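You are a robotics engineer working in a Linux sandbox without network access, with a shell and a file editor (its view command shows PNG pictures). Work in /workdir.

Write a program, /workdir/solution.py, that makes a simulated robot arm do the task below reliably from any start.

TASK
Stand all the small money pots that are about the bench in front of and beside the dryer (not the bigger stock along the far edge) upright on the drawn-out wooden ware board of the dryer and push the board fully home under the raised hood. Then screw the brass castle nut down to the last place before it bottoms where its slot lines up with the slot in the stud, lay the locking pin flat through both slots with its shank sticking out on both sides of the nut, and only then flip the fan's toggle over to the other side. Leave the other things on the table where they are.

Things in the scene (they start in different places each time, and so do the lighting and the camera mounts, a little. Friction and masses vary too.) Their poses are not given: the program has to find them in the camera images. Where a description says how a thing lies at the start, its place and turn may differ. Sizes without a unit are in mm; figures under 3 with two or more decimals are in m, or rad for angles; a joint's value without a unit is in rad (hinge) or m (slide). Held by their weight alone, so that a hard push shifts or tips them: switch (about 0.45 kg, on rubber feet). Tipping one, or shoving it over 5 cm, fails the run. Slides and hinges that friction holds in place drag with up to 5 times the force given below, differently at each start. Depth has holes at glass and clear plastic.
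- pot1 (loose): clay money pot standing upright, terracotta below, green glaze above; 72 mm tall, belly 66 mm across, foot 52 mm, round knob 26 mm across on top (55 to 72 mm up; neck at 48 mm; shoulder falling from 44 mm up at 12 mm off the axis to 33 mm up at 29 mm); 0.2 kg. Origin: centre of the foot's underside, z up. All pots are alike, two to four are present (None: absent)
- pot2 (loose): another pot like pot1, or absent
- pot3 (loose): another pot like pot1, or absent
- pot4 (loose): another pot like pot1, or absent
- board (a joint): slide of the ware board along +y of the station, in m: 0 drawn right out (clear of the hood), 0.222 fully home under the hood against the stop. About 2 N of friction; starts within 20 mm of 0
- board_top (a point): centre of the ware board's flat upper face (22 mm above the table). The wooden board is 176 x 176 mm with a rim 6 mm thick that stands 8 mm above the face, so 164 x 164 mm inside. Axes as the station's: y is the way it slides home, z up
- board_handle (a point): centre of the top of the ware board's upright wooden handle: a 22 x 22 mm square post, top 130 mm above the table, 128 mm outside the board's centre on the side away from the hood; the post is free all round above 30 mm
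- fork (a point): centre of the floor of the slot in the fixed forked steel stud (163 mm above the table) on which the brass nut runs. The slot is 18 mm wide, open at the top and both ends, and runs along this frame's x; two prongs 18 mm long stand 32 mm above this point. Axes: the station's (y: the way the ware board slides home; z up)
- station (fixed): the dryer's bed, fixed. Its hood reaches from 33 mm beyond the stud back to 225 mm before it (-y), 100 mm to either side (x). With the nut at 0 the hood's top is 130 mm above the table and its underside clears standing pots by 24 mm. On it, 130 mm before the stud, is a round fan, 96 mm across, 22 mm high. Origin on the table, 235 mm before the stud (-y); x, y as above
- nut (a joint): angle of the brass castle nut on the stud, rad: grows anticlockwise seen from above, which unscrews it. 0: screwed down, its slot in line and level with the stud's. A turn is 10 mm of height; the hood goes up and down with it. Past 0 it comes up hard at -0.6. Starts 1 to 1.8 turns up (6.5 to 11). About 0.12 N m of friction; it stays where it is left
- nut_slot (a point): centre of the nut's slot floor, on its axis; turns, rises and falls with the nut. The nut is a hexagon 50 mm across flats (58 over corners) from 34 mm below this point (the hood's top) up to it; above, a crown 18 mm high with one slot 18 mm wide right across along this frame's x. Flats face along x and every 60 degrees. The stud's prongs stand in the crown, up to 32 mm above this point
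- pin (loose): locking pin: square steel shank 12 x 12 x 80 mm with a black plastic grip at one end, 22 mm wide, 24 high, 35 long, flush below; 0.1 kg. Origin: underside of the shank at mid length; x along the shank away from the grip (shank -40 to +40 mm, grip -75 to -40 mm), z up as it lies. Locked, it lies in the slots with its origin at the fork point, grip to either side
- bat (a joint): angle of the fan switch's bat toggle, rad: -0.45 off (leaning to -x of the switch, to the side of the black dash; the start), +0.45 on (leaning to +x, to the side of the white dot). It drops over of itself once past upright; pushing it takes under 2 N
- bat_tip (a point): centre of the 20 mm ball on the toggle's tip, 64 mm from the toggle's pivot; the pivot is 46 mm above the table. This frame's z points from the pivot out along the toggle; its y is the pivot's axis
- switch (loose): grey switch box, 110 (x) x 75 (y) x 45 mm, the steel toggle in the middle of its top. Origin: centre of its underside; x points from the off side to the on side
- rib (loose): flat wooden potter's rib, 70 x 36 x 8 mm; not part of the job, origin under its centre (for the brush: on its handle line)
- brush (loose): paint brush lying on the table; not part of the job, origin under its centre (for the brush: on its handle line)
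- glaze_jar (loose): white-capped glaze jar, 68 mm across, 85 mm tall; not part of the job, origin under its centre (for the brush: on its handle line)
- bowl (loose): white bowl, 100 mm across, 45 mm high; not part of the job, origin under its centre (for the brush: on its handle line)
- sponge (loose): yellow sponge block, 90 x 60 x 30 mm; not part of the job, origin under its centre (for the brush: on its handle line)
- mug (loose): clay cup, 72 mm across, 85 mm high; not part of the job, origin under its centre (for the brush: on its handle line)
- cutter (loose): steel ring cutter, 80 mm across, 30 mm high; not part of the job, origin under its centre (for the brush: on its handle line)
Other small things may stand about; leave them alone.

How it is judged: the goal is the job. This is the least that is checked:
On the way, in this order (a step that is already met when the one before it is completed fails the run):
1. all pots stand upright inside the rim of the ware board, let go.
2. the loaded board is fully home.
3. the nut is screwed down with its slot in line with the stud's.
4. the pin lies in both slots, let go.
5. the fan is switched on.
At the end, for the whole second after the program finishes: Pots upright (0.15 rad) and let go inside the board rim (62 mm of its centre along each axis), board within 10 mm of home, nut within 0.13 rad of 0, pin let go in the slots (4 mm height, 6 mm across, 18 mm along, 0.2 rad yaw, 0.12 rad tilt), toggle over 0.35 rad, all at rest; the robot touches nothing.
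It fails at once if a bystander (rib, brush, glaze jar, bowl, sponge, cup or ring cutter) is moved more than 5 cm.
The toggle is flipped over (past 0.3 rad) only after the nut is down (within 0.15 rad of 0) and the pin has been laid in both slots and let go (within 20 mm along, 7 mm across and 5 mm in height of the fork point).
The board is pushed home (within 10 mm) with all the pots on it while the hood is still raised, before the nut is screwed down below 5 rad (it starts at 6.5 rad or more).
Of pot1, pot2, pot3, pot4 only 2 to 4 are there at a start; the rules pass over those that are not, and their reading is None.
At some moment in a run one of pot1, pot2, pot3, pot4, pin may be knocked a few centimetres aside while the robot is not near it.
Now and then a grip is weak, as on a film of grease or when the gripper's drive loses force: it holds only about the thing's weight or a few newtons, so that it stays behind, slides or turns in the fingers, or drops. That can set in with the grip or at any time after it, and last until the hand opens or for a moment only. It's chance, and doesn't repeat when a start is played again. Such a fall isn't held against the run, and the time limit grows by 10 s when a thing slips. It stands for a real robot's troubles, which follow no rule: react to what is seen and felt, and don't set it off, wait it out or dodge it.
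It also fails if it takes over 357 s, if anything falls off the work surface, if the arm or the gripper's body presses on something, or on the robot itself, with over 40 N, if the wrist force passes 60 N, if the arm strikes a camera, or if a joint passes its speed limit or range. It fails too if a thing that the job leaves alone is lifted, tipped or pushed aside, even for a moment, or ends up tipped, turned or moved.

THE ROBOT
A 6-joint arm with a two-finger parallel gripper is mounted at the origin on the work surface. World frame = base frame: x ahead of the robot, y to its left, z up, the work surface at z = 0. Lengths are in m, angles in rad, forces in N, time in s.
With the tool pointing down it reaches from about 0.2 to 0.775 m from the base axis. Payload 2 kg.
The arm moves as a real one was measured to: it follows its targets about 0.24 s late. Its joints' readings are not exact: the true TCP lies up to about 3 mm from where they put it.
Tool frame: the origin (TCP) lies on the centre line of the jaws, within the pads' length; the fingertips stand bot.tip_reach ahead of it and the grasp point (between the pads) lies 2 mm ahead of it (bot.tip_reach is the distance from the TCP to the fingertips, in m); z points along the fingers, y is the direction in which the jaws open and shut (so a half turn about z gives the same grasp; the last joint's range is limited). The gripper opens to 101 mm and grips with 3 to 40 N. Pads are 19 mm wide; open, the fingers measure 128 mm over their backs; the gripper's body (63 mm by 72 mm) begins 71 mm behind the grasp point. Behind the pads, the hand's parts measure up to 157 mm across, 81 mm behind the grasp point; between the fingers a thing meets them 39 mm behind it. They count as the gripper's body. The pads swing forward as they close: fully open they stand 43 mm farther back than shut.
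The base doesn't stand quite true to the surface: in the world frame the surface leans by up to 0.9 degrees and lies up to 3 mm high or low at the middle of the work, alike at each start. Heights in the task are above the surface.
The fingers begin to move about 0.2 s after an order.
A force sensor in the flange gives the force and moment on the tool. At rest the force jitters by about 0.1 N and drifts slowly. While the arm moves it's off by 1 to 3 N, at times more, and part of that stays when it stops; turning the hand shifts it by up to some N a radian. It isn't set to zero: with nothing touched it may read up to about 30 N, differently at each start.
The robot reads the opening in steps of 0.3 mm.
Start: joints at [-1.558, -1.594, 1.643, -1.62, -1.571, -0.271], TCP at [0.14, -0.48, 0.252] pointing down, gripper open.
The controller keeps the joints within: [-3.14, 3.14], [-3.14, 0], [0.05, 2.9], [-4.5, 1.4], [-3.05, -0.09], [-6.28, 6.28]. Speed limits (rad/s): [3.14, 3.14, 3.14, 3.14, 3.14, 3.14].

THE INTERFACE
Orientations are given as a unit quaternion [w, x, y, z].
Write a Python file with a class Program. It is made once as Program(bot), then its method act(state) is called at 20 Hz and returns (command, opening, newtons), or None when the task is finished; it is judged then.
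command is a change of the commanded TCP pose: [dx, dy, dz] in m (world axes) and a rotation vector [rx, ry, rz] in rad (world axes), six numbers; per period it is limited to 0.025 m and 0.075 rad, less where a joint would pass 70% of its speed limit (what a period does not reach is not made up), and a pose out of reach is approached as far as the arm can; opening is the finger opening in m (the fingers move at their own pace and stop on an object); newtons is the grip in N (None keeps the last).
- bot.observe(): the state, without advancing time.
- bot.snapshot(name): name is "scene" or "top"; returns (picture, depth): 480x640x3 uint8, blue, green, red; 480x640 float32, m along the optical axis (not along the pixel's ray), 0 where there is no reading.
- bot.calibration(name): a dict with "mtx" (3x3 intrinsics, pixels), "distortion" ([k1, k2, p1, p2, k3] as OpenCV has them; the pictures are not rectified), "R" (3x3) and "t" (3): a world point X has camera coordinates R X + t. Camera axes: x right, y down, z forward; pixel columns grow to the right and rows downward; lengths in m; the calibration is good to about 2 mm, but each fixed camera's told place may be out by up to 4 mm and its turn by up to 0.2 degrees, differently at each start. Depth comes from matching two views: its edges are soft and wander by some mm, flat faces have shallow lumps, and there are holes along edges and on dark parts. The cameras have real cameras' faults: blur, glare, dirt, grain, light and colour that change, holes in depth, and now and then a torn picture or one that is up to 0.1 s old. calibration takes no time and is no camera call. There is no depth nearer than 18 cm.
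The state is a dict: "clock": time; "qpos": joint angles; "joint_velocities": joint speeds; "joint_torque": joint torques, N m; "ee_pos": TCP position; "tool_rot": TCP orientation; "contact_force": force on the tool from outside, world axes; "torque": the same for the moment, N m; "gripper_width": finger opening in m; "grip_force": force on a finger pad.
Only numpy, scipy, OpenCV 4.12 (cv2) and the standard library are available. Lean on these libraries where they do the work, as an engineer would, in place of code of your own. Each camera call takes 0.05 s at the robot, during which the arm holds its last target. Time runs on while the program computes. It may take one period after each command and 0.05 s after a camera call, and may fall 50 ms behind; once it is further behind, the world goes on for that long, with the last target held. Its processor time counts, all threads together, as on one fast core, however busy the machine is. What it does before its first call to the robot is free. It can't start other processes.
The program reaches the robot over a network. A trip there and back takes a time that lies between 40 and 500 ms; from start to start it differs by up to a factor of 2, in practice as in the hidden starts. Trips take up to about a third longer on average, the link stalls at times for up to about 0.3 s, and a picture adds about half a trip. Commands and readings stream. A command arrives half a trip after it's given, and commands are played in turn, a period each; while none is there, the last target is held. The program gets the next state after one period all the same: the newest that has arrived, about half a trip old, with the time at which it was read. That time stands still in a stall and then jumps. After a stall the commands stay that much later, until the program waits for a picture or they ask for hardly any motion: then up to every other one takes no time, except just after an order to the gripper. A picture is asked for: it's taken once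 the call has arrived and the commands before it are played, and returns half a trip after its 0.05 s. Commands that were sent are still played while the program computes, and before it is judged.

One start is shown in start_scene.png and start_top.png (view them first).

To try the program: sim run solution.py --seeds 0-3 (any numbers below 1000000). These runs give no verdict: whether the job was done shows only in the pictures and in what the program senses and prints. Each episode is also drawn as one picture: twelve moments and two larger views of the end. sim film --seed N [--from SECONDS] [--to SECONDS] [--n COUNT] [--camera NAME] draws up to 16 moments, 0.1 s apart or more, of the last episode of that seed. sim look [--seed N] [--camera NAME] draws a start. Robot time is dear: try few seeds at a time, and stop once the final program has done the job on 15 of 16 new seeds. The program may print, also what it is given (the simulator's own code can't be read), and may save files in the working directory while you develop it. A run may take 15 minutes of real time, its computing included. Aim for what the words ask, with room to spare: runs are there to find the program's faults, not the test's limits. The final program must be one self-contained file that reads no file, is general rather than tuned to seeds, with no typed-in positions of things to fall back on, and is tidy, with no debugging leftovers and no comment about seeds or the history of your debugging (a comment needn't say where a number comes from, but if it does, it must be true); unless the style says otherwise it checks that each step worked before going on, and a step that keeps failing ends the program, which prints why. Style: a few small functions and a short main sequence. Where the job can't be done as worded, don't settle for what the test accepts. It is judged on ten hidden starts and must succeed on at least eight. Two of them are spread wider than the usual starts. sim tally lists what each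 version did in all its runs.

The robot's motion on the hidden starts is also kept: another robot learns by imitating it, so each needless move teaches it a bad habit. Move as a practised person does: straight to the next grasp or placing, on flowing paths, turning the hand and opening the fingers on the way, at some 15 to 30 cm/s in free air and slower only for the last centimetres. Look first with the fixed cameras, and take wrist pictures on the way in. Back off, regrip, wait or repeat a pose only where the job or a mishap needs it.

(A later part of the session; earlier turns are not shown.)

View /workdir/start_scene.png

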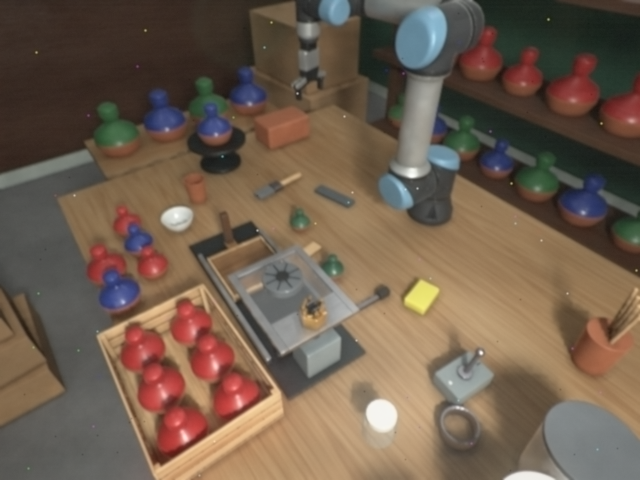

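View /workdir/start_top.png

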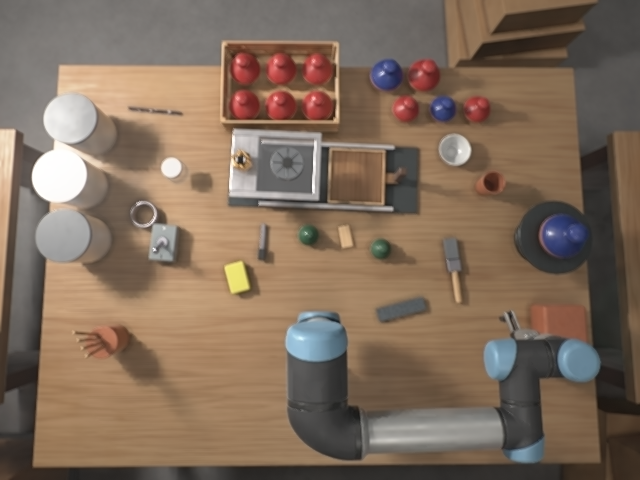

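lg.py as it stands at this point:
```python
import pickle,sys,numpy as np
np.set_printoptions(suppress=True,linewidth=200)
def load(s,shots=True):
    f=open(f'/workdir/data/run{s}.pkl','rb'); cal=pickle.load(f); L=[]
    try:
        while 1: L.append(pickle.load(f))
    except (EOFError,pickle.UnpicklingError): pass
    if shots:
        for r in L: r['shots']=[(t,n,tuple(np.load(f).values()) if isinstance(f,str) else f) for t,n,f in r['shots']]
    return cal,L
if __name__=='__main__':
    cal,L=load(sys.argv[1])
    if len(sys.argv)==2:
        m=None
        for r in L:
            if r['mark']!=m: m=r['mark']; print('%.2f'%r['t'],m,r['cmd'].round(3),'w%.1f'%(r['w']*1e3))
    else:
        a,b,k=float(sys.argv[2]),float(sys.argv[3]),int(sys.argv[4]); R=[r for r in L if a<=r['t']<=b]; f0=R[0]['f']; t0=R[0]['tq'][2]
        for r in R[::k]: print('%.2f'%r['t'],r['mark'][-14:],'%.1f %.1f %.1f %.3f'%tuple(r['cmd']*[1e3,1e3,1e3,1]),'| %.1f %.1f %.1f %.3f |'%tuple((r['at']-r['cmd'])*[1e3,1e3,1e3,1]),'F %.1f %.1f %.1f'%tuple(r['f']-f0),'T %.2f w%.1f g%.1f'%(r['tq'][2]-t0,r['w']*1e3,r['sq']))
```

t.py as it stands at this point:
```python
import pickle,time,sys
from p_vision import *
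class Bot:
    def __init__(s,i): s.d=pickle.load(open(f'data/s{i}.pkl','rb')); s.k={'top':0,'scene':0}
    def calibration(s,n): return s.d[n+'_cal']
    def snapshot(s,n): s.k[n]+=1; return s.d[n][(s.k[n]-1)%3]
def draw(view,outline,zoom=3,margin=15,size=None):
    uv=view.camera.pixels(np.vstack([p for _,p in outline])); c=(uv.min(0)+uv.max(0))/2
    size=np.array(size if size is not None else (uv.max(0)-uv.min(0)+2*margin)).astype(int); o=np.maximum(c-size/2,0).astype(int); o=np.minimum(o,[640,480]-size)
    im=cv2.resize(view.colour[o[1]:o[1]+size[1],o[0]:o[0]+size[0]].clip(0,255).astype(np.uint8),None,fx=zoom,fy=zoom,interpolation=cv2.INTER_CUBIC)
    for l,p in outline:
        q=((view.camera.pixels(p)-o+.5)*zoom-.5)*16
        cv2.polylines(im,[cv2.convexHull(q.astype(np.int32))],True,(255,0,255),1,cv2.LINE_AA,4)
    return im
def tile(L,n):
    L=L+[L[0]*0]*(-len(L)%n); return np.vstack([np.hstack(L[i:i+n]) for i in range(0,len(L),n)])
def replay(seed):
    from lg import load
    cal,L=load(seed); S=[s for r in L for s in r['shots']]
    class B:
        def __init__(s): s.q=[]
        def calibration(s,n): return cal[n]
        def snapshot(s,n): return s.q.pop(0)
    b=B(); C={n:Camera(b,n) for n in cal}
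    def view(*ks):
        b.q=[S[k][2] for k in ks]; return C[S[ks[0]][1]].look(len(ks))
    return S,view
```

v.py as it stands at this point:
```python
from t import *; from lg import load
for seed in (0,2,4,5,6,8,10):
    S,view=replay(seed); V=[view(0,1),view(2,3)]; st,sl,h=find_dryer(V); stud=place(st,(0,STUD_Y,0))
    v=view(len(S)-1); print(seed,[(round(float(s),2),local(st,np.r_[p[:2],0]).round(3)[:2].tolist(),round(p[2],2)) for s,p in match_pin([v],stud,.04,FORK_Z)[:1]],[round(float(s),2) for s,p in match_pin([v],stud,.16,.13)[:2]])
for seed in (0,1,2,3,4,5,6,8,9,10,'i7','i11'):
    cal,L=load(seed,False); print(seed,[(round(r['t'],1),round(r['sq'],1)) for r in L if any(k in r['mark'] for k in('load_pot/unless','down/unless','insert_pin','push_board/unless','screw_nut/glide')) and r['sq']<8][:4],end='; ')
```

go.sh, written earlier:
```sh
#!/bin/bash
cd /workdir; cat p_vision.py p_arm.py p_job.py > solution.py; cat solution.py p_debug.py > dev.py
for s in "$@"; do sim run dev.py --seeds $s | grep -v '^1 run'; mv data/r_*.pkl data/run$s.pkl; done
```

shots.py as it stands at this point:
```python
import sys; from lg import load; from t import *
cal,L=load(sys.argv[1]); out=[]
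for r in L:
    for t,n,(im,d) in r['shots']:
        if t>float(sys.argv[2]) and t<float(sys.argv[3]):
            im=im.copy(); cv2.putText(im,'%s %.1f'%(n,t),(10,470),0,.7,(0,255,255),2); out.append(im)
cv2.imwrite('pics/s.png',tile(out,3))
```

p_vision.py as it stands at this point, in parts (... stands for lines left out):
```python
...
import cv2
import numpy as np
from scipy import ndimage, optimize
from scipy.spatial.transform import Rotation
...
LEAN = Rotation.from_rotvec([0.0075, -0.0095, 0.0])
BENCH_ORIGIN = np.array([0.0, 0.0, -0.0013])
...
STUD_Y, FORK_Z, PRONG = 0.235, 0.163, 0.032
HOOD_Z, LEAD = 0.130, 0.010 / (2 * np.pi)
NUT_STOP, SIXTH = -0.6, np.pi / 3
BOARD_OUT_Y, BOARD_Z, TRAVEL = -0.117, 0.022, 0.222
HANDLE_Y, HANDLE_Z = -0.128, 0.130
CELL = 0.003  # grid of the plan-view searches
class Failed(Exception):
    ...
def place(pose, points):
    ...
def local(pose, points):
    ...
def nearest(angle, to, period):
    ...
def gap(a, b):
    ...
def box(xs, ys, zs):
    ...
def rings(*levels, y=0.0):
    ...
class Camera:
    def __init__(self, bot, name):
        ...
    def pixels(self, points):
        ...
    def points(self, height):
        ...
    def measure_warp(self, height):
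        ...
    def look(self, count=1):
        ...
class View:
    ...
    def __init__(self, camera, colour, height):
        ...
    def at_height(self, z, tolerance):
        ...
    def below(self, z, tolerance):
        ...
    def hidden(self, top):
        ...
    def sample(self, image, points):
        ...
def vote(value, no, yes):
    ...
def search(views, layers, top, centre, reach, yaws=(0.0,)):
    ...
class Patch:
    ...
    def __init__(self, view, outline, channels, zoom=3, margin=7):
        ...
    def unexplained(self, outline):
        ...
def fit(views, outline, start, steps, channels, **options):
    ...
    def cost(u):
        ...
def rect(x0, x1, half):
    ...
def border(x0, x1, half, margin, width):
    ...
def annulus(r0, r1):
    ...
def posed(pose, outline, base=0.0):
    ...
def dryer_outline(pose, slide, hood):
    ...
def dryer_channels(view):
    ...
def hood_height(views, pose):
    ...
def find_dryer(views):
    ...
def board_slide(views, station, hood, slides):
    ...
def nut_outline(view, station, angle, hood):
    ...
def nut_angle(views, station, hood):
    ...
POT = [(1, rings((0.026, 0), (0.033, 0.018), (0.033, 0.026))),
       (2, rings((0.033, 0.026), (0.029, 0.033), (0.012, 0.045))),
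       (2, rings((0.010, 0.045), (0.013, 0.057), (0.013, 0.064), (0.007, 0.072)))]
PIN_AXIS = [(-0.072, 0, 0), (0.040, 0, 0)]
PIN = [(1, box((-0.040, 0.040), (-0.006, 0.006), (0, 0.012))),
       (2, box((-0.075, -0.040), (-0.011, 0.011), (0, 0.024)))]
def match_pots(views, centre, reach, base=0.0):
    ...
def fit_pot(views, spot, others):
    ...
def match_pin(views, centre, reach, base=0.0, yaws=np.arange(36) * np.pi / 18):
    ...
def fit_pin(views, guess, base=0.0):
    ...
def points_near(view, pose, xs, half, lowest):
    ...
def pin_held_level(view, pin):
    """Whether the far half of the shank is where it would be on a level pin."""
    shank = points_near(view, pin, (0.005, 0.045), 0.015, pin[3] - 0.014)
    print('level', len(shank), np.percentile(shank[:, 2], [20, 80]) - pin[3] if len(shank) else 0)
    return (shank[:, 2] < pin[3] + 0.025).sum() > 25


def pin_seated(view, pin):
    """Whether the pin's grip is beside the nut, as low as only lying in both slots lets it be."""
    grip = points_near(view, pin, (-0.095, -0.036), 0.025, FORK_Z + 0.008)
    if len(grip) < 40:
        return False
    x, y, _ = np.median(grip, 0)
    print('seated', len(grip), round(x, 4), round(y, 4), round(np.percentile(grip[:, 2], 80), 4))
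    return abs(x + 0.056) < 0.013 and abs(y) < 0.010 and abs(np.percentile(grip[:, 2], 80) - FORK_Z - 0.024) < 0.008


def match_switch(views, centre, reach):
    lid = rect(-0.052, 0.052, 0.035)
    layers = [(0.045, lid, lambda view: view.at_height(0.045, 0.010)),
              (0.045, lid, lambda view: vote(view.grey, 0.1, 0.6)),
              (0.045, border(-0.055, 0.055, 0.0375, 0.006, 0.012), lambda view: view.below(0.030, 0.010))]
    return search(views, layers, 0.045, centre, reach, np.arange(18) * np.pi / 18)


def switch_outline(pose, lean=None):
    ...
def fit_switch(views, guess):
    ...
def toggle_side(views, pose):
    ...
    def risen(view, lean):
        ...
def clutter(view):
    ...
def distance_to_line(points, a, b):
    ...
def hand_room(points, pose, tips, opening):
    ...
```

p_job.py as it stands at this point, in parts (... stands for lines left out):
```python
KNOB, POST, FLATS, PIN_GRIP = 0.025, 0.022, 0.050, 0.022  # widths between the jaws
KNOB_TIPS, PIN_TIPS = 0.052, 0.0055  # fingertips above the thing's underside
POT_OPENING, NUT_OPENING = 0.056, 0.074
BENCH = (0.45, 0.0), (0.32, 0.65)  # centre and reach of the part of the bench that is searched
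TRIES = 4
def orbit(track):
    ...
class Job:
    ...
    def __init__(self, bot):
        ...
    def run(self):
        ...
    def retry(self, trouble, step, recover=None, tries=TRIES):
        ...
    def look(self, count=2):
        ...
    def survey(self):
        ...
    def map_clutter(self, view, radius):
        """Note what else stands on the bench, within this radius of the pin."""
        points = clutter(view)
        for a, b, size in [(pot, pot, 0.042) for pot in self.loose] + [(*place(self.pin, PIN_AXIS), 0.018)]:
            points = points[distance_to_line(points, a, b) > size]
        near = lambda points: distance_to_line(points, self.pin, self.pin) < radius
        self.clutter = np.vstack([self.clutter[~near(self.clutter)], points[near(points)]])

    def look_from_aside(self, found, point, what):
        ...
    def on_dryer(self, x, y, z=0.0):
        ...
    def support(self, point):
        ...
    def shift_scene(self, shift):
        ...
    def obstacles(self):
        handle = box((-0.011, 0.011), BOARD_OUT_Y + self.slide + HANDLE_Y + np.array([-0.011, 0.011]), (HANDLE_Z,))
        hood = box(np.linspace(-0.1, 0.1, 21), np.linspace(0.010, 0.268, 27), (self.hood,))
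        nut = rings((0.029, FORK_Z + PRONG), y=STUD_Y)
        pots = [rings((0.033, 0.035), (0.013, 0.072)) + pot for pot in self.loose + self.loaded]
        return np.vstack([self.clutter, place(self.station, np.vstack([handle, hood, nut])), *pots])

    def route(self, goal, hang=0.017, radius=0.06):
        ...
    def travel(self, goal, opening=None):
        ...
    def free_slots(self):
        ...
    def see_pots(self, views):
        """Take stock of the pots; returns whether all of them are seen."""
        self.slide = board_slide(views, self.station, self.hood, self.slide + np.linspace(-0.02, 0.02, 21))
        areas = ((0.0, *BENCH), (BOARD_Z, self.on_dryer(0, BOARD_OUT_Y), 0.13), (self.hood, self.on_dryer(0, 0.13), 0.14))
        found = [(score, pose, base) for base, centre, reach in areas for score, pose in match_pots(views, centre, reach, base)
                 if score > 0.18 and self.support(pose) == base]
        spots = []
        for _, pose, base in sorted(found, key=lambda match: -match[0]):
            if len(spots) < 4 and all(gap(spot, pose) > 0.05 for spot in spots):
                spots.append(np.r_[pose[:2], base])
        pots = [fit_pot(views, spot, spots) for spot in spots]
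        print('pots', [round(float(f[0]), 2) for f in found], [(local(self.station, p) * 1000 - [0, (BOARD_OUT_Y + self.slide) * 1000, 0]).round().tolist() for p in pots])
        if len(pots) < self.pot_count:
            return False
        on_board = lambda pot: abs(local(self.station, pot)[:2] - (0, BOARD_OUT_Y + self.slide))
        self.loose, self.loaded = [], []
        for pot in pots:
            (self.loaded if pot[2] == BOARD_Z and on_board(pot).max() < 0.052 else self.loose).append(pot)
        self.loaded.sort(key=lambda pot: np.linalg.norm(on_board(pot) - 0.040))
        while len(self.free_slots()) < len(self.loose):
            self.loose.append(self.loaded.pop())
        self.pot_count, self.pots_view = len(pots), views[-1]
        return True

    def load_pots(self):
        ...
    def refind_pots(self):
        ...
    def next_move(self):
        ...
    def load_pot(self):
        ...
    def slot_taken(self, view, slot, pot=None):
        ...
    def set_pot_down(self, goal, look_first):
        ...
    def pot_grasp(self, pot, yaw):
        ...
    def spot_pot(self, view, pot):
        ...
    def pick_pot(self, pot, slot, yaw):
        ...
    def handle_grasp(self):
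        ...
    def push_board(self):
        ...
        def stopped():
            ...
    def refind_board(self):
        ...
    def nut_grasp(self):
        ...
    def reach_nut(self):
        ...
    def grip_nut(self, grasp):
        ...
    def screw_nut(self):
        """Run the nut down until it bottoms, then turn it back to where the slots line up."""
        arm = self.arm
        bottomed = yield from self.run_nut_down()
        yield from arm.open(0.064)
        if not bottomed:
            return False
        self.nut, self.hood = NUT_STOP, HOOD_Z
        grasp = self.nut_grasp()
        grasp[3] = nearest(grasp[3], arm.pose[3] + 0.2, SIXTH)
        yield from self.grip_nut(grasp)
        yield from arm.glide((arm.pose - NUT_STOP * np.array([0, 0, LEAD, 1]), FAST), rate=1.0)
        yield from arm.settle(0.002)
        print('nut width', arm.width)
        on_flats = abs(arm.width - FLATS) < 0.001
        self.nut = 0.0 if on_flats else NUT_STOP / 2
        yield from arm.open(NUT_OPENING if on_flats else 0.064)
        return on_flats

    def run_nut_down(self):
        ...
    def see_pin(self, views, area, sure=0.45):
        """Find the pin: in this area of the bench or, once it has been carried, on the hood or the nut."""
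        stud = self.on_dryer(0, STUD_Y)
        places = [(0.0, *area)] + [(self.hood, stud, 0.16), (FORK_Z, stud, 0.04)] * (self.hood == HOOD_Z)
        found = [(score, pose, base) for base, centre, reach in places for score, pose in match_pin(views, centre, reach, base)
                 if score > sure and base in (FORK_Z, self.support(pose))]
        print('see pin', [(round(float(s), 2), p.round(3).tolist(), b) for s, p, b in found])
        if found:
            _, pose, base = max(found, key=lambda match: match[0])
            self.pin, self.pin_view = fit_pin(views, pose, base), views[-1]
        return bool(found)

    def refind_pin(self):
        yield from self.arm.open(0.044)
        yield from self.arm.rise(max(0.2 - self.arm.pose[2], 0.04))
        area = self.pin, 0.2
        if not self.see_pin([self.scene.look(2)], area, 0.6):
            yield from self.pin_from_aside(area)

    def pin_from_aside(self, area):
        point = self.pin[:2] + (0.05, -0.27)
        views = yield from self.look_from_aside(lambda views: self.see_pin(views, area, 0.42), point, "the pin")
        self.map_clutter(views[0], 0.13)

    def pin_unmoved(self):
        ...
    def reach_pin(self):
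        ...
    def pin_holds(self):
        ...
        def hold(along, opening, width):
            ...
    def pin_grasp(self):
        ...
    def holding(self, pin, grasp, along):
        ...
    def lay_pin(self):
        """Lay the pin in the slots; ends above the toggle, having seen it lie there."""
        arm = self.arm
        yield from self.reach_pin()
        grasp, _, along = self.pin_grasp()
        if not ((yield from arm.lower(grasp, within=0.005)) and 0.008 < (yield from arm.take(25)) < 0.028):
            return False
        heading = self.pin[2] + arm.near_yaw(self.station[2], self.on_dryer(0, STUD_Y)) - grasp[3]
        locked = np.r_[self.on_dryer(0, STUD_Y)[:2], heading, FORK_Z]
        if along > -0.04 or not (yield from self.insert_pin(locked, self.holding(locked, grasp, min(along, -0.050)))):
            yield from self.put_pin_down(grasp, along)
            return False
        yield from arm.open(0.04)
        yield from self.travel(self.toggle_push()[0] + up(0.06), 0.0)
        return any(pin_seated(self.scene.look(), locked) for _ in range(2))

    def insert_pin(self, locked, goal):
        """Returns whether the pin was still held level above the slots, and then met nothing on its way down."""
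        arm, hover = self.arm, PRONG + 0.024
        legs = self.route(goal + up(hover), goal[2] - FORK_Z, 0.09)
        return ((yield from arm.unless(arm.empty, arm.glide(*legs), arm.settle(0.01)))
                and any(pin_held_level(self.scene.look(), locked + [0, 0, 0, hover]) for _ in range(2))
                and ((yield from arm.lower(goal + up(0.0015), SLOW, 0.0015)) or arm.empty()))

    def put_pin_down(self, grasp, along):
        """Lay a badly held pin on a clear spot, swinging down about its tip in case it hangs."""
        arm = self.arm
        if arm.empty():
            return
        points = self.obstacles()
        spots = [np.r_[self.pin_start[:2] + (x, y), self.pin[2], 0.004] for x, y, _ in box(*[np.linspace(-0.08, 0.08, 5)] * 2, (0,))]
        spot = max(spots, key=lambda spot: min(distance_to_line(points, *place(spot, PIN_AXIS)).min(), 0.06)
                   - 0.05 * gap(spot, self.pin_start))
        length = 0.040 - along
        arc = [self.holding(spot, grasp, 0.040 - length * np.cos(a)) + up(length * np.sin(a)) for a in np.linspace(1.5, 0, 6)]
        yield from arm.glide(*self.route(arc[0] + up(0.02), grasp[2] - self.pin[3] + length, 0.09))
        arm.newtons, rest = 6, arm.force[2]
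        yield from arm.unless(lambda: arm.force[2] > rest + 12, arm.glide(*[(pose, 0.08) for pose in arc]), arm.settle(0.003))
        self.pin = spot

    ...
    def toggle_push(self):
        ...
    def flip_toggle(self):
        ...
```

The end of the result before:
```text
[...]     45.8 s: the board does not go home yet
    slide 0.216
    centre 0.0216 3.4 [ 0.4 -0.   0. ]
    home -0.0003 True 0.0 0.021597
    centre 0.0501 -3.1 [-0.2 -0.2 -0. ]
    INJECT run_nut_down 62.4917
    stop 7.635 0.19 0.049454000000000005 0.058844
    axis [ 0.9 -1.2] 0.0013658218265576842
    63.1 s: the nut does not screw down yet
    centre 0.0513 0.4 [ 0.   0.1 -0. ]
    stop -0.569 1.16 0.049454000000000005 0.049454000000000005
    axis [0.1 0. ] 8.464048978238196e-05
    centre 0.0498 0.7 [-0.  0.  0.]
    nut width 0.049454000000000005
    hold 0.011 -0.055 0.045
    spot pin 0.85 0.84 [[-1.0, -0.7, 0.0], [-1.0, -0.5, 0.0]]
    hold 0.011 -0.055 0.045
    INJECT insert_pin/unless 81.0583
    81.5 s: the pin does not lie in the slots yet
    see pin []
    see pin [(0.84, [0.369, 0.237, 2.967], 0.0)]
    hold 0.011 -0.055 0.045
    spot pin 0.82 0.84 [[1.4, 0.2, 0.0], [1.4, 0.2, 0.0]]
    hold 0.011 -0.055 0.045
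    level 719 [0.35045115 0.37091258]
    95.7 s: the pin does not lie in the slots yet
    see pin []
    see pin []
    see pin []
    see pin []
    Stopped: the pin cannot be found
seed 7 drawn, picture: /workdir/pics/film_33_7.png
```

```bash
cd /workdir; python3 lg.py i7 | awk '$1>88'|cut -c1-100; cat > v.py <<'E'
from t import *
S,view=replay('i7'); V=[view(0,1),view(2,3)]; st,sl,h=find_dryer(V)
o=[]; last=None
for j,s in enumerate(S):
    if (s[0]>80 or 38<s[0]<41) and (s[0],s[1])!=last:
        last=(s[0],s[1]); im=draw(view(j),[(0,place(st,[(-.1,.2 if s[0]>80 else 0,.1)]))],2,size=(230,180)); cv2.putText(im,'%.0f'%s[0],(5,20),0,.7,(0,255,255),2); o.append(im)
cv2.imwrite('pics/s.png',tile(o[:12],4))
E
python3 v.py
```

View /workdir/pics/s.png

```text
88.56 retry/lay_pin/take/close/until [ 0.423  0.223  0.021 -3.416] w45.1
89.26 retry/lay_pin/insert_pin/unless [ 0.423  0.223  0.021 -3.416] w21.3
91.46 retry/lay_pin/insert_pin/lower/unless [ 0.699  0.223  0.24  -3.194] w21.3
93.33 retry/lay_pin/open/until [ 0.699  0.223  0.185 -3.194] w21.3
93.73 retry/lay_pin/travel [ 0.699  0.223  0.185 -3.194] w28.5
95.73 retry/refind_pin/rise/glide [ 0.438  0.495  0.174 -2.863] w-0.0
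96.47 retry/refind_pin/pin_from_aside/look_from_aside/travel [ 0.438  0.495  0.211 -2.863] w-0.0
99.55 retry/refind_pin/pin_from_aside/look_from_aside/settle/until [ 0.421 -0.032  0.25  -2.863] w44
99.74  [ 0.421 -0.032  0.25  -2.863] w44.1
```

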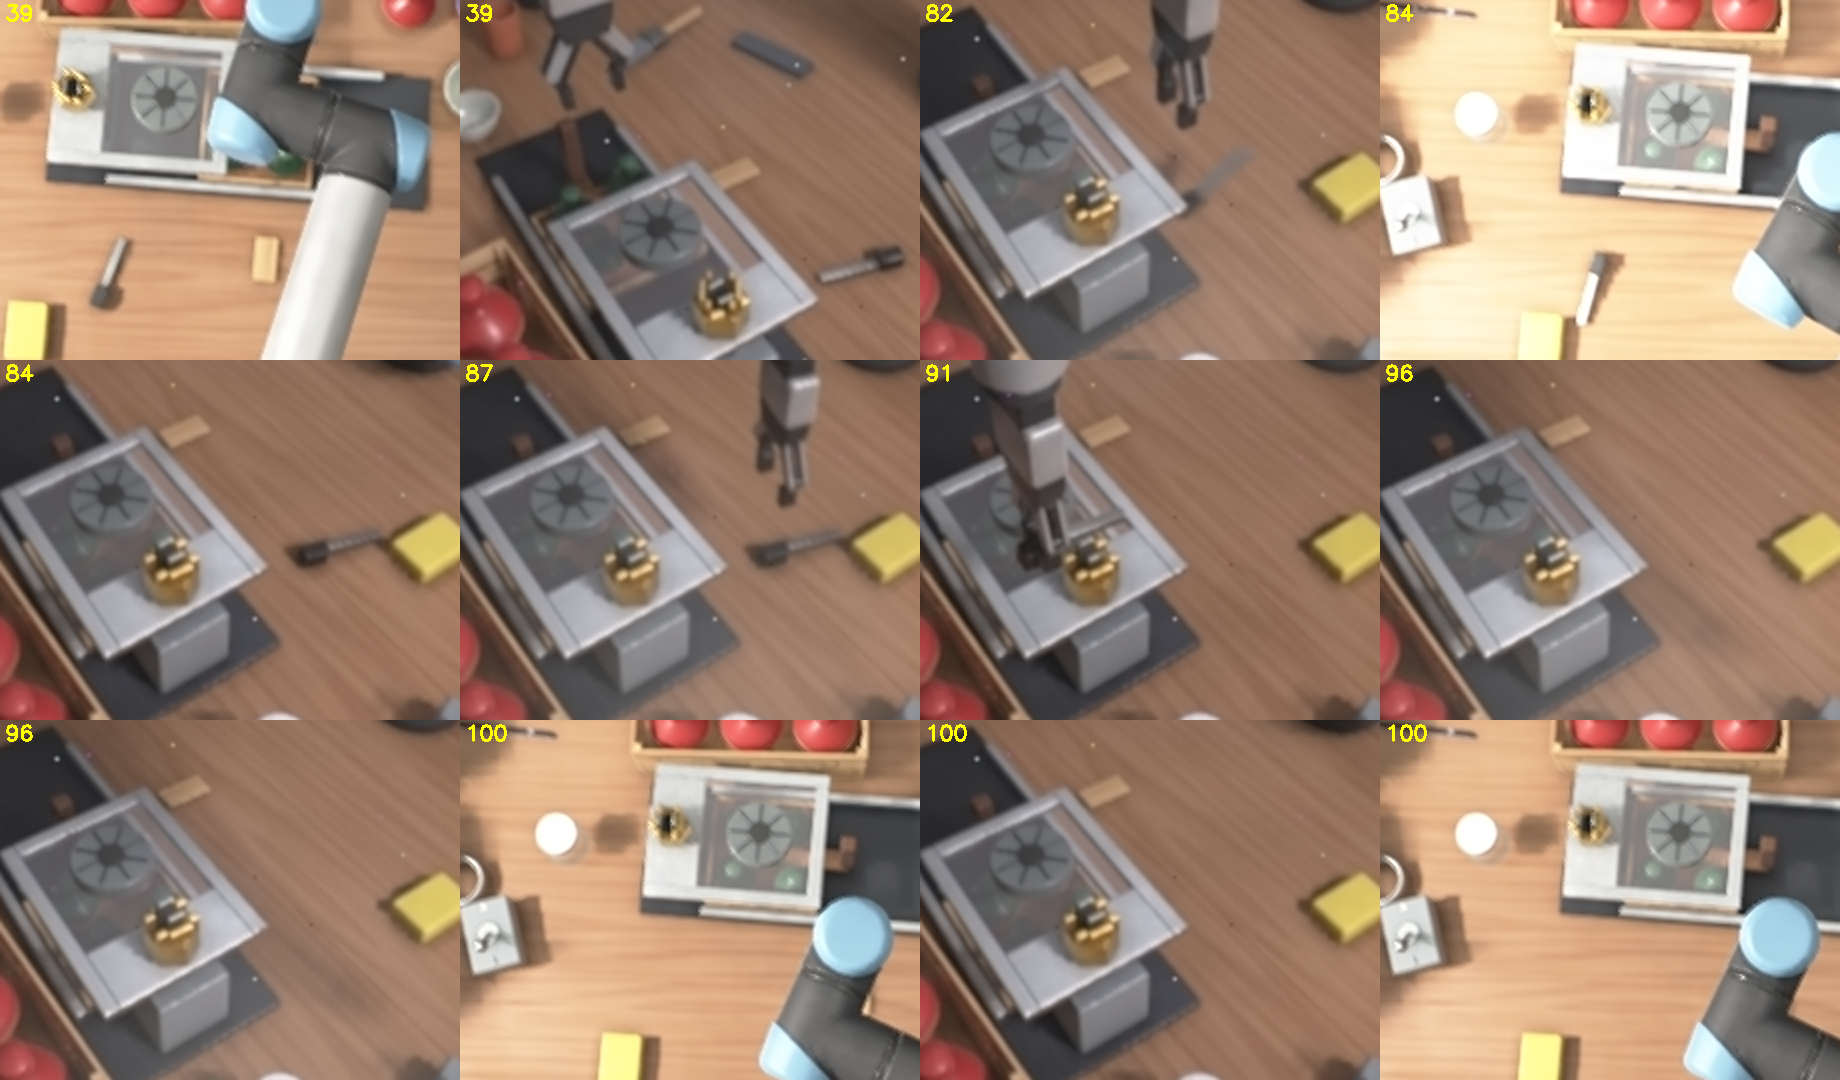

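```bash
cd /workdir; sim film --seed 7 --from 92.8 --to 95 --n 8 --camera scene; python3 lg.py i7 91.5 95 4 | cut -c1-120
```

```text
picture: /workdir/pics/part_1_7.png
91.78 n/lower/unless 699.4 222.7 239.4 -3.194 | -0.8 0.0 0.3 -0.001 | F 0.0 0.0 0.0 T 0.00 w21.3 g21.9
91.98 n/lower/unless 699.4 222.7 233.4 -3.194 | -0.2 -0.0 6.2 -0.000 | F -0.1 0.0 0.0 T 0.01 w21.3 g21.9
92.16 n/lower/unless 699.4 222.7 221.7 -3.194 | -0.0 0.0 17.0 -0.000 | F -0.3 -0.1 -0.1 T -0.01 w21.3 g21.9
92.38 n/lower/unless 699.4 222.7 209.7 -3.194 | 0.0 0.0 22.3 -0.000 | F 0.2 0.4 0.8 T -0.00 w21.3 g21.9
92.58 n/lower/unless 699.4 222.7 197.7 -3.194 | 0.0 0.0 24.0 0.000 | F 1.1 -0.6 -0.5 T 0.00 w21.3 g21.9
92.78 n/lower/unless 699.4 222.7 187.7 -3.194 | 0.0 0.0 22.4 -0.000 | F 0.4 -0.3 -0.3 T 0.00 w21.3 g21.9
92.98 n/lower/unless 699.4 222.7 185.2 -3.194 | 0.0 0.0 13.1 -0.000 | F 0.3 0.3 0.6 T -0.00 w21.3 g21.9
93.16 n/lower/unless 699.4 222.7 185.2 -3.194 | -0.0 -0.0 4.9 -0.000 | F -0.4 -0.6 0.5 T -0.00 w21.3 g21.9
93.38 pin/open/until 699.4 222.7 185.2 -3.194 | -0.1 -0.0 0.8 -0.000 | F 0.3 0.0 0.0 T -0.01 w21.3 g21.9
93.58 pin/open/until 699.4 222.7 185.2 -3.194 | -0.1 -0.0 0.0 -0.000 | F 0.0 -0.1 0.3 T 0.00 w21.3 g21.9
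93.76 lay_pin/travel 699.4 222.7 186.7 -3.194 | -0.0 0.0 -1.5 -0.000 | F 0.0 0.4 1.7 T -0.00 w31.6 g0.0
93.98 lay_pin/travel 698.4 223.8 213.3 -3.193 | 1.0 -1.0 -28.0 -0.001 | F 0.4 0.3 1.3 T 0.00 w40.1 g0.0
94.17 lay_pin/travel 679.4 243.6 240.3 -3.169 | 19.9 -20.8 -51.5 -0.025 | F 0.3 0.3 -0.5 T 0.00 w40.1 g0.0
94.38 lay_pin/travel 641.8 282.8 241.8 -3.121 | 55.2 -57.3 -30.0 -0.070 | F 0.5 -0.3 0.2 T 0.01 w40.1 g0.0
94.58 lay_pin/travel 603.6 322.6 235.8 -3.073 | 74.4 -76.8 -1.6 -0.094 | F 0.4 -1.6 1.1 T -0.00 w33.8 g0.0
94.78 lay_pin/travel 566.1 361.6 221.8 -3.025 | 78.7 -80.7 18.0 -0.099 | F 0.7 -3.2 2.6 T 0.01 w8.5 g0.0
94.98 lay_pin/travel 528.8 400.6 206.9 -2.978 | 79.1 -80.8 27.9 -0.100 | F 0.8 -0.9 0.6 T -0.01 w-0.0 g0.0
```

View /workdir/pics/part_1_7.png

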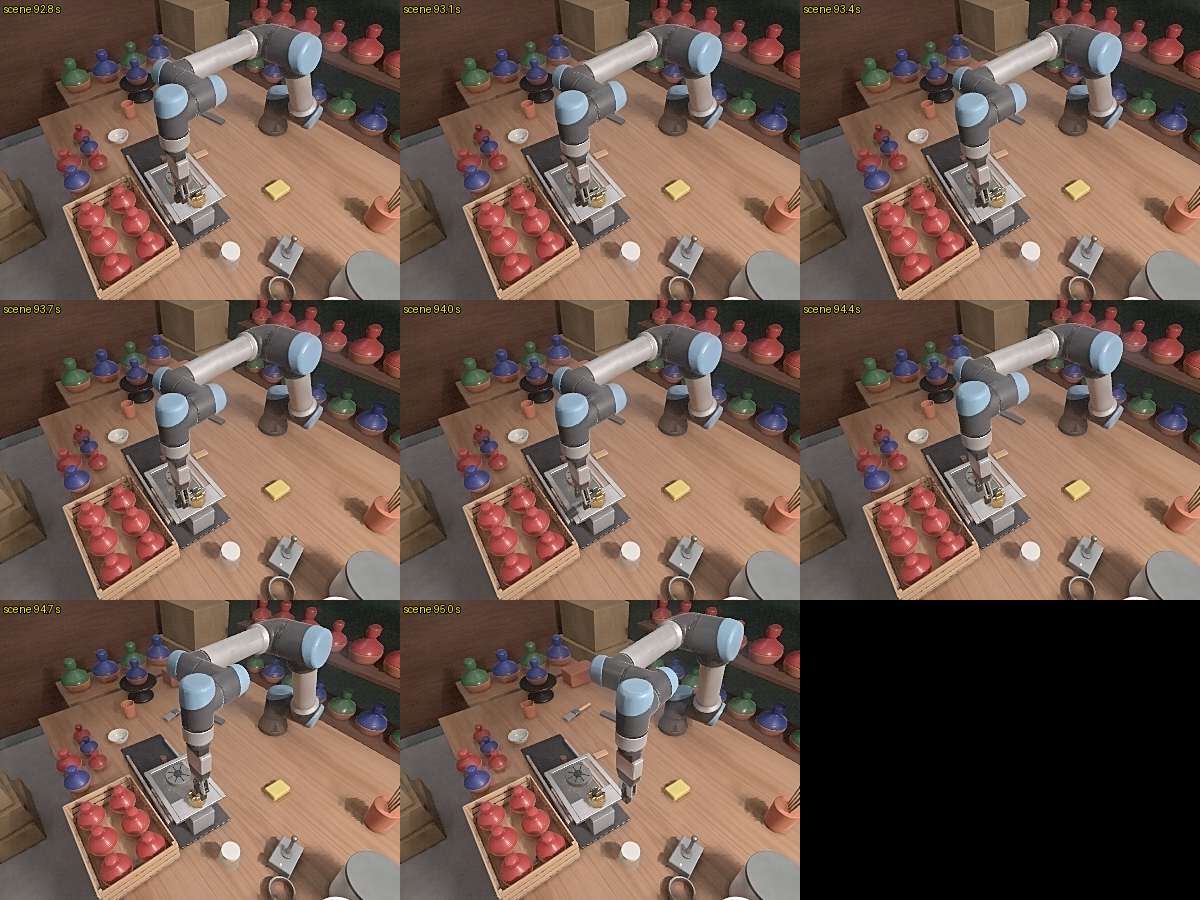

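```bash
cd /workdir; cat > v.py <<'E'
from lg import *
cal,L=load('drop',False)
R=[r for r in L if 29<r['t']<33.5 and abs(r['at'][2]-r['cmd'][2])<.002 and r['cmd'][2]>.2 and abs(r['cmd'][0]-.36)<.05]
A=[r for r in R if r['sq']>1]; B=[r for r in R if r['w']>.039 and abs(r['cmd']-A[0]['cmd']).max()<1e-6]
d=np.mean([r['tq'] for r in A],0)-np.mean([r['tq'] for r in B],0); f=np.mean([r['f'] for r in A],0)-np.mean([r['f'] for r in B],0)
print(len(A),len(B),d,f,A[0]['cmd'],np.hypot(*d[:2])/-f[2])
E
python3 v.py; python3 - <<'E'
import os; os.chdir('/workdir')
from t import *
for seed in (0,2,4,5,6,8,10):
    S,view=replay(seed); V=[view(0,1),view(2,3)]; st,sl,h=find_dryer(V)
    if seed==0: o=[]
    o.append(draw(view(len(S)-1),posed((*place(st,(0,STUD_Y,0))[:2],st[2]),PIN,FORK_Z),7,size=(66,54)))
cv2.imwrite('pics/s.png',tile(o,4))
E
```

View /workdir/pics/s.png

```text
28 10 [0.00893553 0.03348626 0.00097521] [ 0.02801118 -0.02389325 -1.1684029 ] [ 0.35937603  0.19567154  0.21918834 -0.33444438] 0.029662667187217703
```

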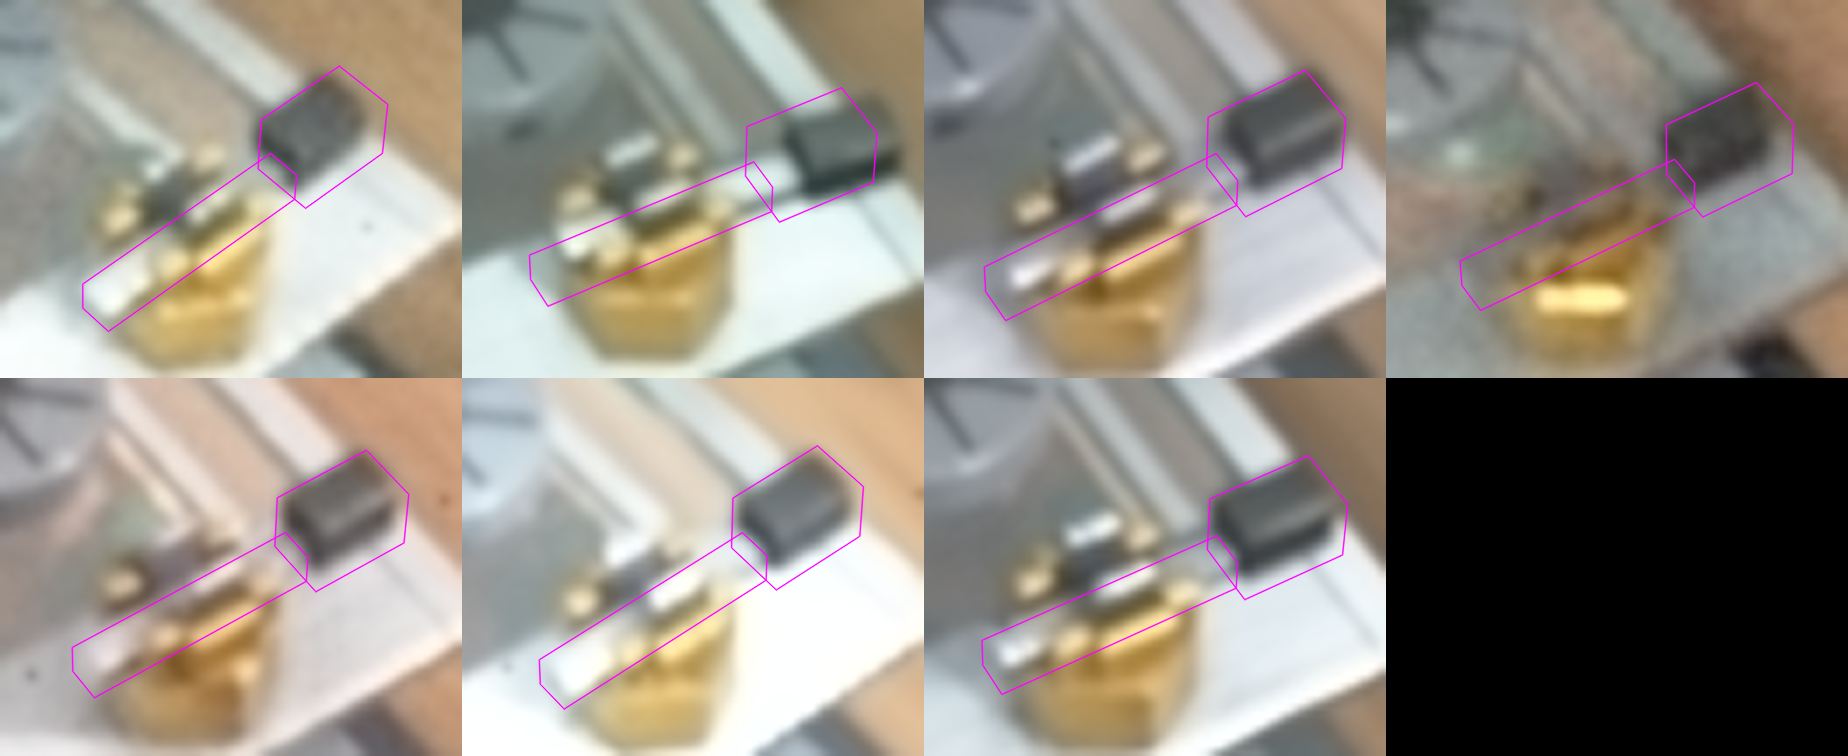

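```bash
cd /workdir; python3 lg.py 2 | tail -7; python3 lg.py 2 59.3 61.3 2 | cut -d'|' -f2-; cat > v.py <<'E'
from lg import *
for s in (0,2,4,5,6,8,10,3):
    cal,L=load(s,False)
    i=[k for k,r in enumerate(L) if r['mark'].endswith('lay_pin/open/until')][0]
    A=L[i-30:i-12]; B=L[i+9:i+14]; C=L[i+2:i+6]
    m=lambda X,k:np.mean([r[k] for r in X],0)
    print(s,'torque',(m(A,'tq')-m(B,'tq')).round(3),'f',(m(A,'f')-m(B,'f')).round(1),'at release',(m(C,'f')-m(A,'f')).round(1),(m(C,'tq')-m(A,'tq')).round(3))
E
python3 v.py
```

```text
56.29 retry/lay_pin/insert_pin/unless [ 0.36   0.23   0.021 -2.903] w21.6
58.15 retry/lay_pin/insert_pin/lower/unless [ 0.552  0.178  0.244 -3.223] w21.6
60.23 retry/lay_pin/open/until [ 0.552  0.178  0.185 -3.223] w21.6
60.62 retry/lay_pin/travel [ 0.552  0.178  0.185 -3.223] w27.5
62.13 retry/flip_toggle/glide [ 0.46   0.395  0.171 -3.644] w-0.0
64.73 retry/flip_toggle/settle/until [ 0.485  0.382  0.181 -3.644] w-0.0
64.78  [ 0.485  0.382  0.181 -3.644] w-0.0
 -0.0 0.0 20.7 -0.000 | F 0.0 0.0 0.0 T 0.00 w21.6 g21.5
 -0.0 -0.0 19.9 -0.000 | F -0.2 -0.8 -0.4 T -0.01 w21.6 g21.5
 -0.0 0.0 19.9 -0.000 | F -0.4 -0.0 0.3 T -0.00 w21.6 g21.5
 -0.0 -0.0 19.4 -0.000 | F 0.2 -0.5 -0.4 T -0.00 w21.6 g21.5
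 -0.0 -0.0 17.7 -0.000 | F -0.2 -0.5 -0.4 T -0.00 w21.6 g21.5
 -0.0 -0.0 13.8 -0.000 | F -0.2 -1.0 -0.1 T 0.01 w21.6 g21.5
 -0.0 0.0 8.8 -0.000 | F 0.2 -0.5 0.3 T -0.01 w21.6 g21.5
 -0.1 -0.0 5.0 -0.000 | F 0.5 -0.3 -0.7 T 0.00 w21.6 g21.5
 -0.1 -0.0 2.8 -0.000 | F 0.1 -0.0 -0.0 T 0.00 w21.6 g21.5
 -0.1 -0.0 1.1 -0.000 | F 0.1 -0.1 -0.1 T -0.00 w21.6 g21.5
 -0.1 0.0 0.4 -0.000 | F -0.3 -0.4 -0.0 T 0.01 w21.6 g21.5
 -0.1 0.0 0.2 -0.000 | F -0.0 -0.6 0.8 T 0.01 w21.6 g21.5
 -0.0 0.0 0.1 -0.000 | F -0.2 -0.2 0.6 T -0.00 w21.6 g21.5
 -0.0 -0.0 -0.2 -0.000 | F 0.6 -0.4 1.1 T -0.01 w27.5 g0.0
 -0.0 0.0 -4.6 -0.000 | F 0.2 0.1 0.9 T 0.00 w39.4 g0.0
 0.1 -0.2 -18.3 0.000 | F 0.1 -0.2 1.1 T 0.01 w40.1 g0.0
 1.7 -4.0 -37.7 0.008 | F -0.1 -0.5 1.1 T 0.00 w40.1 g0.0
 6.9 -16.6 -48.7 0.032 | F -0.3 -0.2 -0.4 T 0.01 w40.1 g0.0
 15.8 -37.3 -42.6 0.072 | F 1.0 -1.2 -0.8 T -0.00 w40.1 g0.0
 25.6 -59.6 -23.3 0.115 | F 0.5 0.1 0.7 T 0.01 w40.1 g0.0
0 torque [-0.009  0.056  0.001] f [-0.  -0.1 -1.3] at release [-0.1 -0.1  0.6] [ 0.008 -0.014  0.005]
2 torque [ 0.     0.044 -0.004] f [-0.1  0.1 -1.1] at release [-0.1 -0.3  0.6] [ 0.008 -0.012  0.007]
4 torque [0.005 0.035 0.003] f [-0.4 -0.  -0.9] at release [ 0.3 -0.   0.1] [-0.002 -0.009  0.002]
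5 torque [-0.015  0.048 -0.003] f [ 0.  -0.4 -1.5] at release [-0.3  0.4  0.6] [0.016 0.001 0.004]
6 torque [-0.014  0.048 -0.009] f [-0.  -0.2 -1.5] at release [-0.1  0.3  0.5] [ 0.011 -0.005  0.007]
8 torque [-0.003  0.043 -0.004] f [-0.3 -0.4 -1.2] at release [0.1 0.3 0.1] [ 0.002 -0.007  0.006]
10 torque [0.011 0.043 0.   ] f [-0.2  0.1 -1.3] at release [-0.   0.2  0.1] [-0.007 -0.006  0.005]
3 torque [-0.003  0.035  0.001] f [ 0.2  0.3 -0.9] at release [-0.2 -0.3  0.2] [ 0.004 -0.007  0.004]
```

```bash
cd /workdir; python3 - <<'E'
s=open('p_vision.py').read()
def rep(a,b):
    global s
    assert a in s,a
    s=s.replace(a,b)
def between(a,b,new):
    global s
    i=s.index(a); j=s.index(b,i); s=s[:i]+new+s[j:]
between("def pin_seated","def match_switch",'''def grip_offset(view, pin):
    """How far (along, across, up) the pin's grip is from where it is with the pin locked; None if it is not near."""
    grip = points_near(view, pin, (-0.095, -0.039), 0.025, FORK_Z + 0.008)
    if len(grip) < 40:
        return None
    print('grip', len(grip), np.r_[np.median(grip[:, :2], 0) + (0.055, 0), np.percentile(grip[:, 2], 80) - FORK_Z - 0.023].round(4))
    return np.r_[np.median(grip[:, :2], 0) + (0.055, 0), np.percentile(grip[:, 2], 80) - FORK_Z - 0.023]


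def pin_seated(view, pin):
    """Whether the pin's grip is beside the nut, at the height it has only when the shank lies in both slots."""
    offset = grip_offset(view, pin)
    return offset is not None and (abs(offset) < (0.010, 0.008, 0.007)).all()


''')
open('p_vision.py','w').write(s)
s=open('p_job.py').read()
rep('''        """Find the pin: in this area of the bench or, once it has been carried, on the hood or the nut."""
        stud = self.on_dryer(0, STUD_Y)
        places = [(0.0, *area)] + [(self.hood, stud, 0.16), (FORK_Z, stud, 0.04)] * (self.hood == HOOD_Z)
''','''        """Find the pin in this area of the bench or, once the hood is down, on the hood."""
        places = [(0.0, *area)] + [(HOOD_Z, self.on_dryer(0, 0.17), 0.11)] * (self.hood == HOOD_Z)
''')
rep("base in (FORK_Z, self.support(pose))","self.support(pose) == base")
between("    def refind_pin","    def pin_from_aside",'''    def locked_pin(self):
        """The pin's pose in the slots: grip towards the robot, a little past the middle as the grip's end is the heavier."""
        return np.r_[self.on_dryer(0.006, STUD_Y)[:2], self.station[2], FORK_Z]

    def refind_pin(self):
        yield from self.arm.open(0.044)
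        yield from self.arm.rise(max(0.22 - self.arm.pose[2], 0.04))
        view, locked, area = self.scene.look(2), self.locked_pin(), (self.pin, 0.2)
        offset = grip_offset(view, locked)
        if offset is not None:
            self.pin, self.pin_view = np.r_[place(locked, offset)[:2], locked[2:]], view
        elif not self.see_pin([view], area, 0.6):
            yield from self.pin_from_aside(area)

''')
between("        heading = self.pin[2]","            yield from self.put_pin_down",'''        locked = self.locked_pin()
        goal = self.holding(locked, grasp, along)
        goal[3] = arm.near_yaw(goal[3], goal, 2 * np.pi)
        if along > -0.04 or not (yield from self.insert_pin(locked, goal)):
''')
rep("goal + up(0.0015), SLOW, 0.0015","goal + up(0.001), SLOW, 0.0015")
rep('''        spots = [np.r_[self.pin_start[:2] + (x, y), self.pin[2], 0.004] for''','''        heading = self.pin[2] + arm.pose[3] - grasp[3]
        spots = [np.r_[self.pin_start[:2] + (x, y), heading, 0.004] for''')
rep('''        points = clutter(view)
''','''        points = clutter(view)
        x, y, z = local(self.station, points).T
        points = points[~((abs(x) < 0.112) & (abs(y - 0.139) < 0.141) & (z > 0.1))]
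''')
rep('''"""Note what else stands on the bench, within this radius of the pin."""''','''"""Note what stands on the bench within this radius of the pin, other than pots, pin and hood."""''')
rep("nut = rings((0.029, FORK_Z + PRONG), y=STUD_Y)","nut, fan = rings((0.029, FORK_Z + PRONG), y=STUD_Y), rings((0.048, self.hood + 0.022), y=0.105)")
rep("[handle, hood, nut]","[handle, hood, nut, fan]")
rep('''        bottomed = yield from self.run_nut_down()
        yield from arm.open(0.064)
        if not bottomed:
            return False
''','''        if not (yield from self.run_nut_down()):
            yield from arm.open(NUT_OPENING)
            return False
        yield from arm.open(0.064)  # meeting the stop skews the pads on the flats
''')
rep("arm.open(NUT_OPENING if on_flats else 0.064)","arm.open(NUT_OPENING)")
open('p_job.py','w').write(s)
E
./go.sh 2 20 21 22 23 | grep -v -E 'drawn|hold|centre|printed|spot '
```

```text
seed 2: ran (69.15 s, 1.54 s of it while the program computed)
  peaks (forces smoothed over 0.04 s; joint_speed as a share of its limit): {'wrist_N': 31.56, 'joint_speed': 0.44}
    pots [0.8, 0.73, 0.72, 0.62] [[-174.0, -207.0, 0.0], [-195.0, 297.0, 0.0], [-171.0, -62.0, 0.0], [-13.0, -252.0, 0.0]]
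    see pin [(0.86, [0.414, 0.246, 0.175], 0.0)]
    survey [ 0.5861 -0.0575 -0.0816] 0.0001 6.59 6.92 4
    pots [0.67, 0.58, 0.57, 0.5] [[38.0, -42.0, 22.0], [-42.0, -44.0, 22.0], [39.0, 40.0, 22.0], [-40.0, 42.0, 22.0]]
    home 0.0011 True 8.5 0.021597
    stop -0.685 1.9 0.050706 0.050706
    axis [ 0.9 -3.1] 0.003191819922266301
    nut width 0.049454000000000005
    level 102 [-0.00259472  0.00828174]
    grip 132 [-0.0051  0.0021 -0.0026]
    Done.
seed 20: ran (68.18 s, 1.6 s of it while the program computed)
  peaks (forces smoothed over 0.04 s; joint_speed as a share of its limit): {'wrist_N': 24.97, 'joint_speed': 0.49}
    pots [0.75, 0.74, 0.71] [[-74.0, -447.0, 0.0], [-158.0, -251.0, 0.0], [-211.0, -173.0, 0.0]]
    see pin [(0.73, [0.402, 0.201, 0.0], 0.0)]
    survey [0.6036 0.1015 0.0059] 0.0137 7.82 8.08 3
    20.7 s: a pot did not get to the board
    pots [0.38, 0.77, 0.71] [[-41.0, -46.0, 22.0], [39.0, -46.0, 22.0], [-75.0, -449.0, 0.0]]
    pots [0.59, 0.54, 0.41] [[39.0, -47.0, 22.0], [-41.0, 44.0, 22.0], [-41.0, -47.0, 22.0]]
    home 0.0008 True 8.2 0.021910000000000002
    stop -0.585 1.95 0.049454000000000005 0.049454000000000005
    axis [1.3 0. ] 0.001305737392236805
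    nut width 0.049454000000000005
    level 143 [0.00263438 0.01026743]
    grip 176 [ 0.0027 -0.0001 -0.0022]
    Done.
seed 21: ran (66.24 s, 1.65 s of it while the program computed)
  peaks (forces smoothed over 0.04 s; joint_speed as a share of its limit): {'wrist_N': 21.01, 'joint_speed': 0.46}
    pots [0.73, 0.72, 0.59] [[-194.0, -26.0, 0.0], [-261.0, -228.0, 0.0], [-110.0, -262.0, 0.0]]
    see pin [(0.83, [0.342, 0.303, 0.698], 0.0)]
    survey [ 0.6319  0.0247 -0.0787] -0.0029 9.43 9.62 3
    pots [0.72, 0.55, 0.47] [[43.0, -45.0, 22.0], [-38.0, 36.0, 22.0], [-37.0, -43.0, 22.0]]
    home -0.0004 True 7.2 0.021910000000000002
    stop -0.582 0.91 0.049454000000000005 0.049454000000000005
    axis [ 1.5 -5.6] 0.005399266611832346
    nut width 0.049454000000000005
    level 121 [-0.00525889  0.0022954 ]
    grip 152 [0.0026 0.0002 0.0002]
    Done.
seed 22: ran (79.76 s, 1.75 s of it while the program computed)
  peaks (forces smoothed over 0.04 s; joint_speed as a share of its limit): {'wrist_N': 26.64, 'joint_speed': 0.44}
    pots [0.71, 0.71, 0.66, 0.63] [[-189.0, -11.0, 0.0], [-197.0, -135.0, 0.0], [-181.0, 236.0, 0.0], [-109.0, -325.0, 0.0]]
    see pin [(0.85, [0.414, 0.201, 0.175], 0.0)]
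    survey [ 0.6092 -0.0386 -0.0571] 0.0178 9.07 8.22 4
    24.3 s: a pot did not get to the board
    pots [0.65, 0.35, 0.68, 0.44] [[35.0, -40.0, 22.0], [-181.0, 237.0, 0.0], [35.0, 39.0, 22.0], [-199.0, -137.0, 0.0]]
    pots [0.65, 0.57, 0.38, 0.37] [[33.0, -40.0, 22.0], [-45.0, -39.0, 22.0], [33.0, 39.0, 22.0], [-46.0, 41.0, 22.0]]
    home -0.0019 True 6.9 0.021910000000000002
    stop -0.501 0.92 0.050393 0.05008
    axis [ 0.9 -2.6] 0.0021066024035921046
    nut width 0.049454000000000005
    level 99 [0.00184168 0.00970972]
    grip 147 [ 0.003   0.0032 -0.0039]
    Done.
seed 23: ran (94.8 s, 1.87 s of it while the program computed)
  peaks (forces smoothed over 0.04 s; joint_speed as a share of its limit): {'wrist_N': 26.77, 'joint_speed': 0.44}
    pots [0.76, 0.74, 0.69, 0.62] [[-175.0, -192.0, 0.0], [-102.0, -306.0, 0.0], [-186.0, -93.0, 0.0], [-170.0, 238.0, 0.0]]
    see pin [(0.79, [0.42, 0.186, 0.349], 0.0), (0.45, [0.204, -0.168, 1.396], 0.0)]
    survey [ 0.6214 -0.0246 -0.0761] 0.0004 8.4 8.59 4
    pots [0.66, 0.55, 0.53, 0.51] [[41.0, -43.0, 22.0], [38.0, 38.0, 22.0], [-43.0, -50.0, 22.0], [-41.0, 42.0, 22.0]]
    home -0.0011 True 7.1 0.021910000000000002
    stop 5.361 0.9 0.052584000000000006 0.052584000000000006
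    axis [ 1.2 -1.4] 0.00031592404975101893
    nut width 0.05634
    53.3 s: the nut does not screw down yet
    stop -6.514 1.07 0.056027 0.056027
    axis [0. 0.] 7.947872030293058e-05
    nut width 0.049454000000000005
    level 123 [0.00287355 0.01040217]
    grip 157 [ 0.0034  0.0003 -0.0015]
    Done.
```

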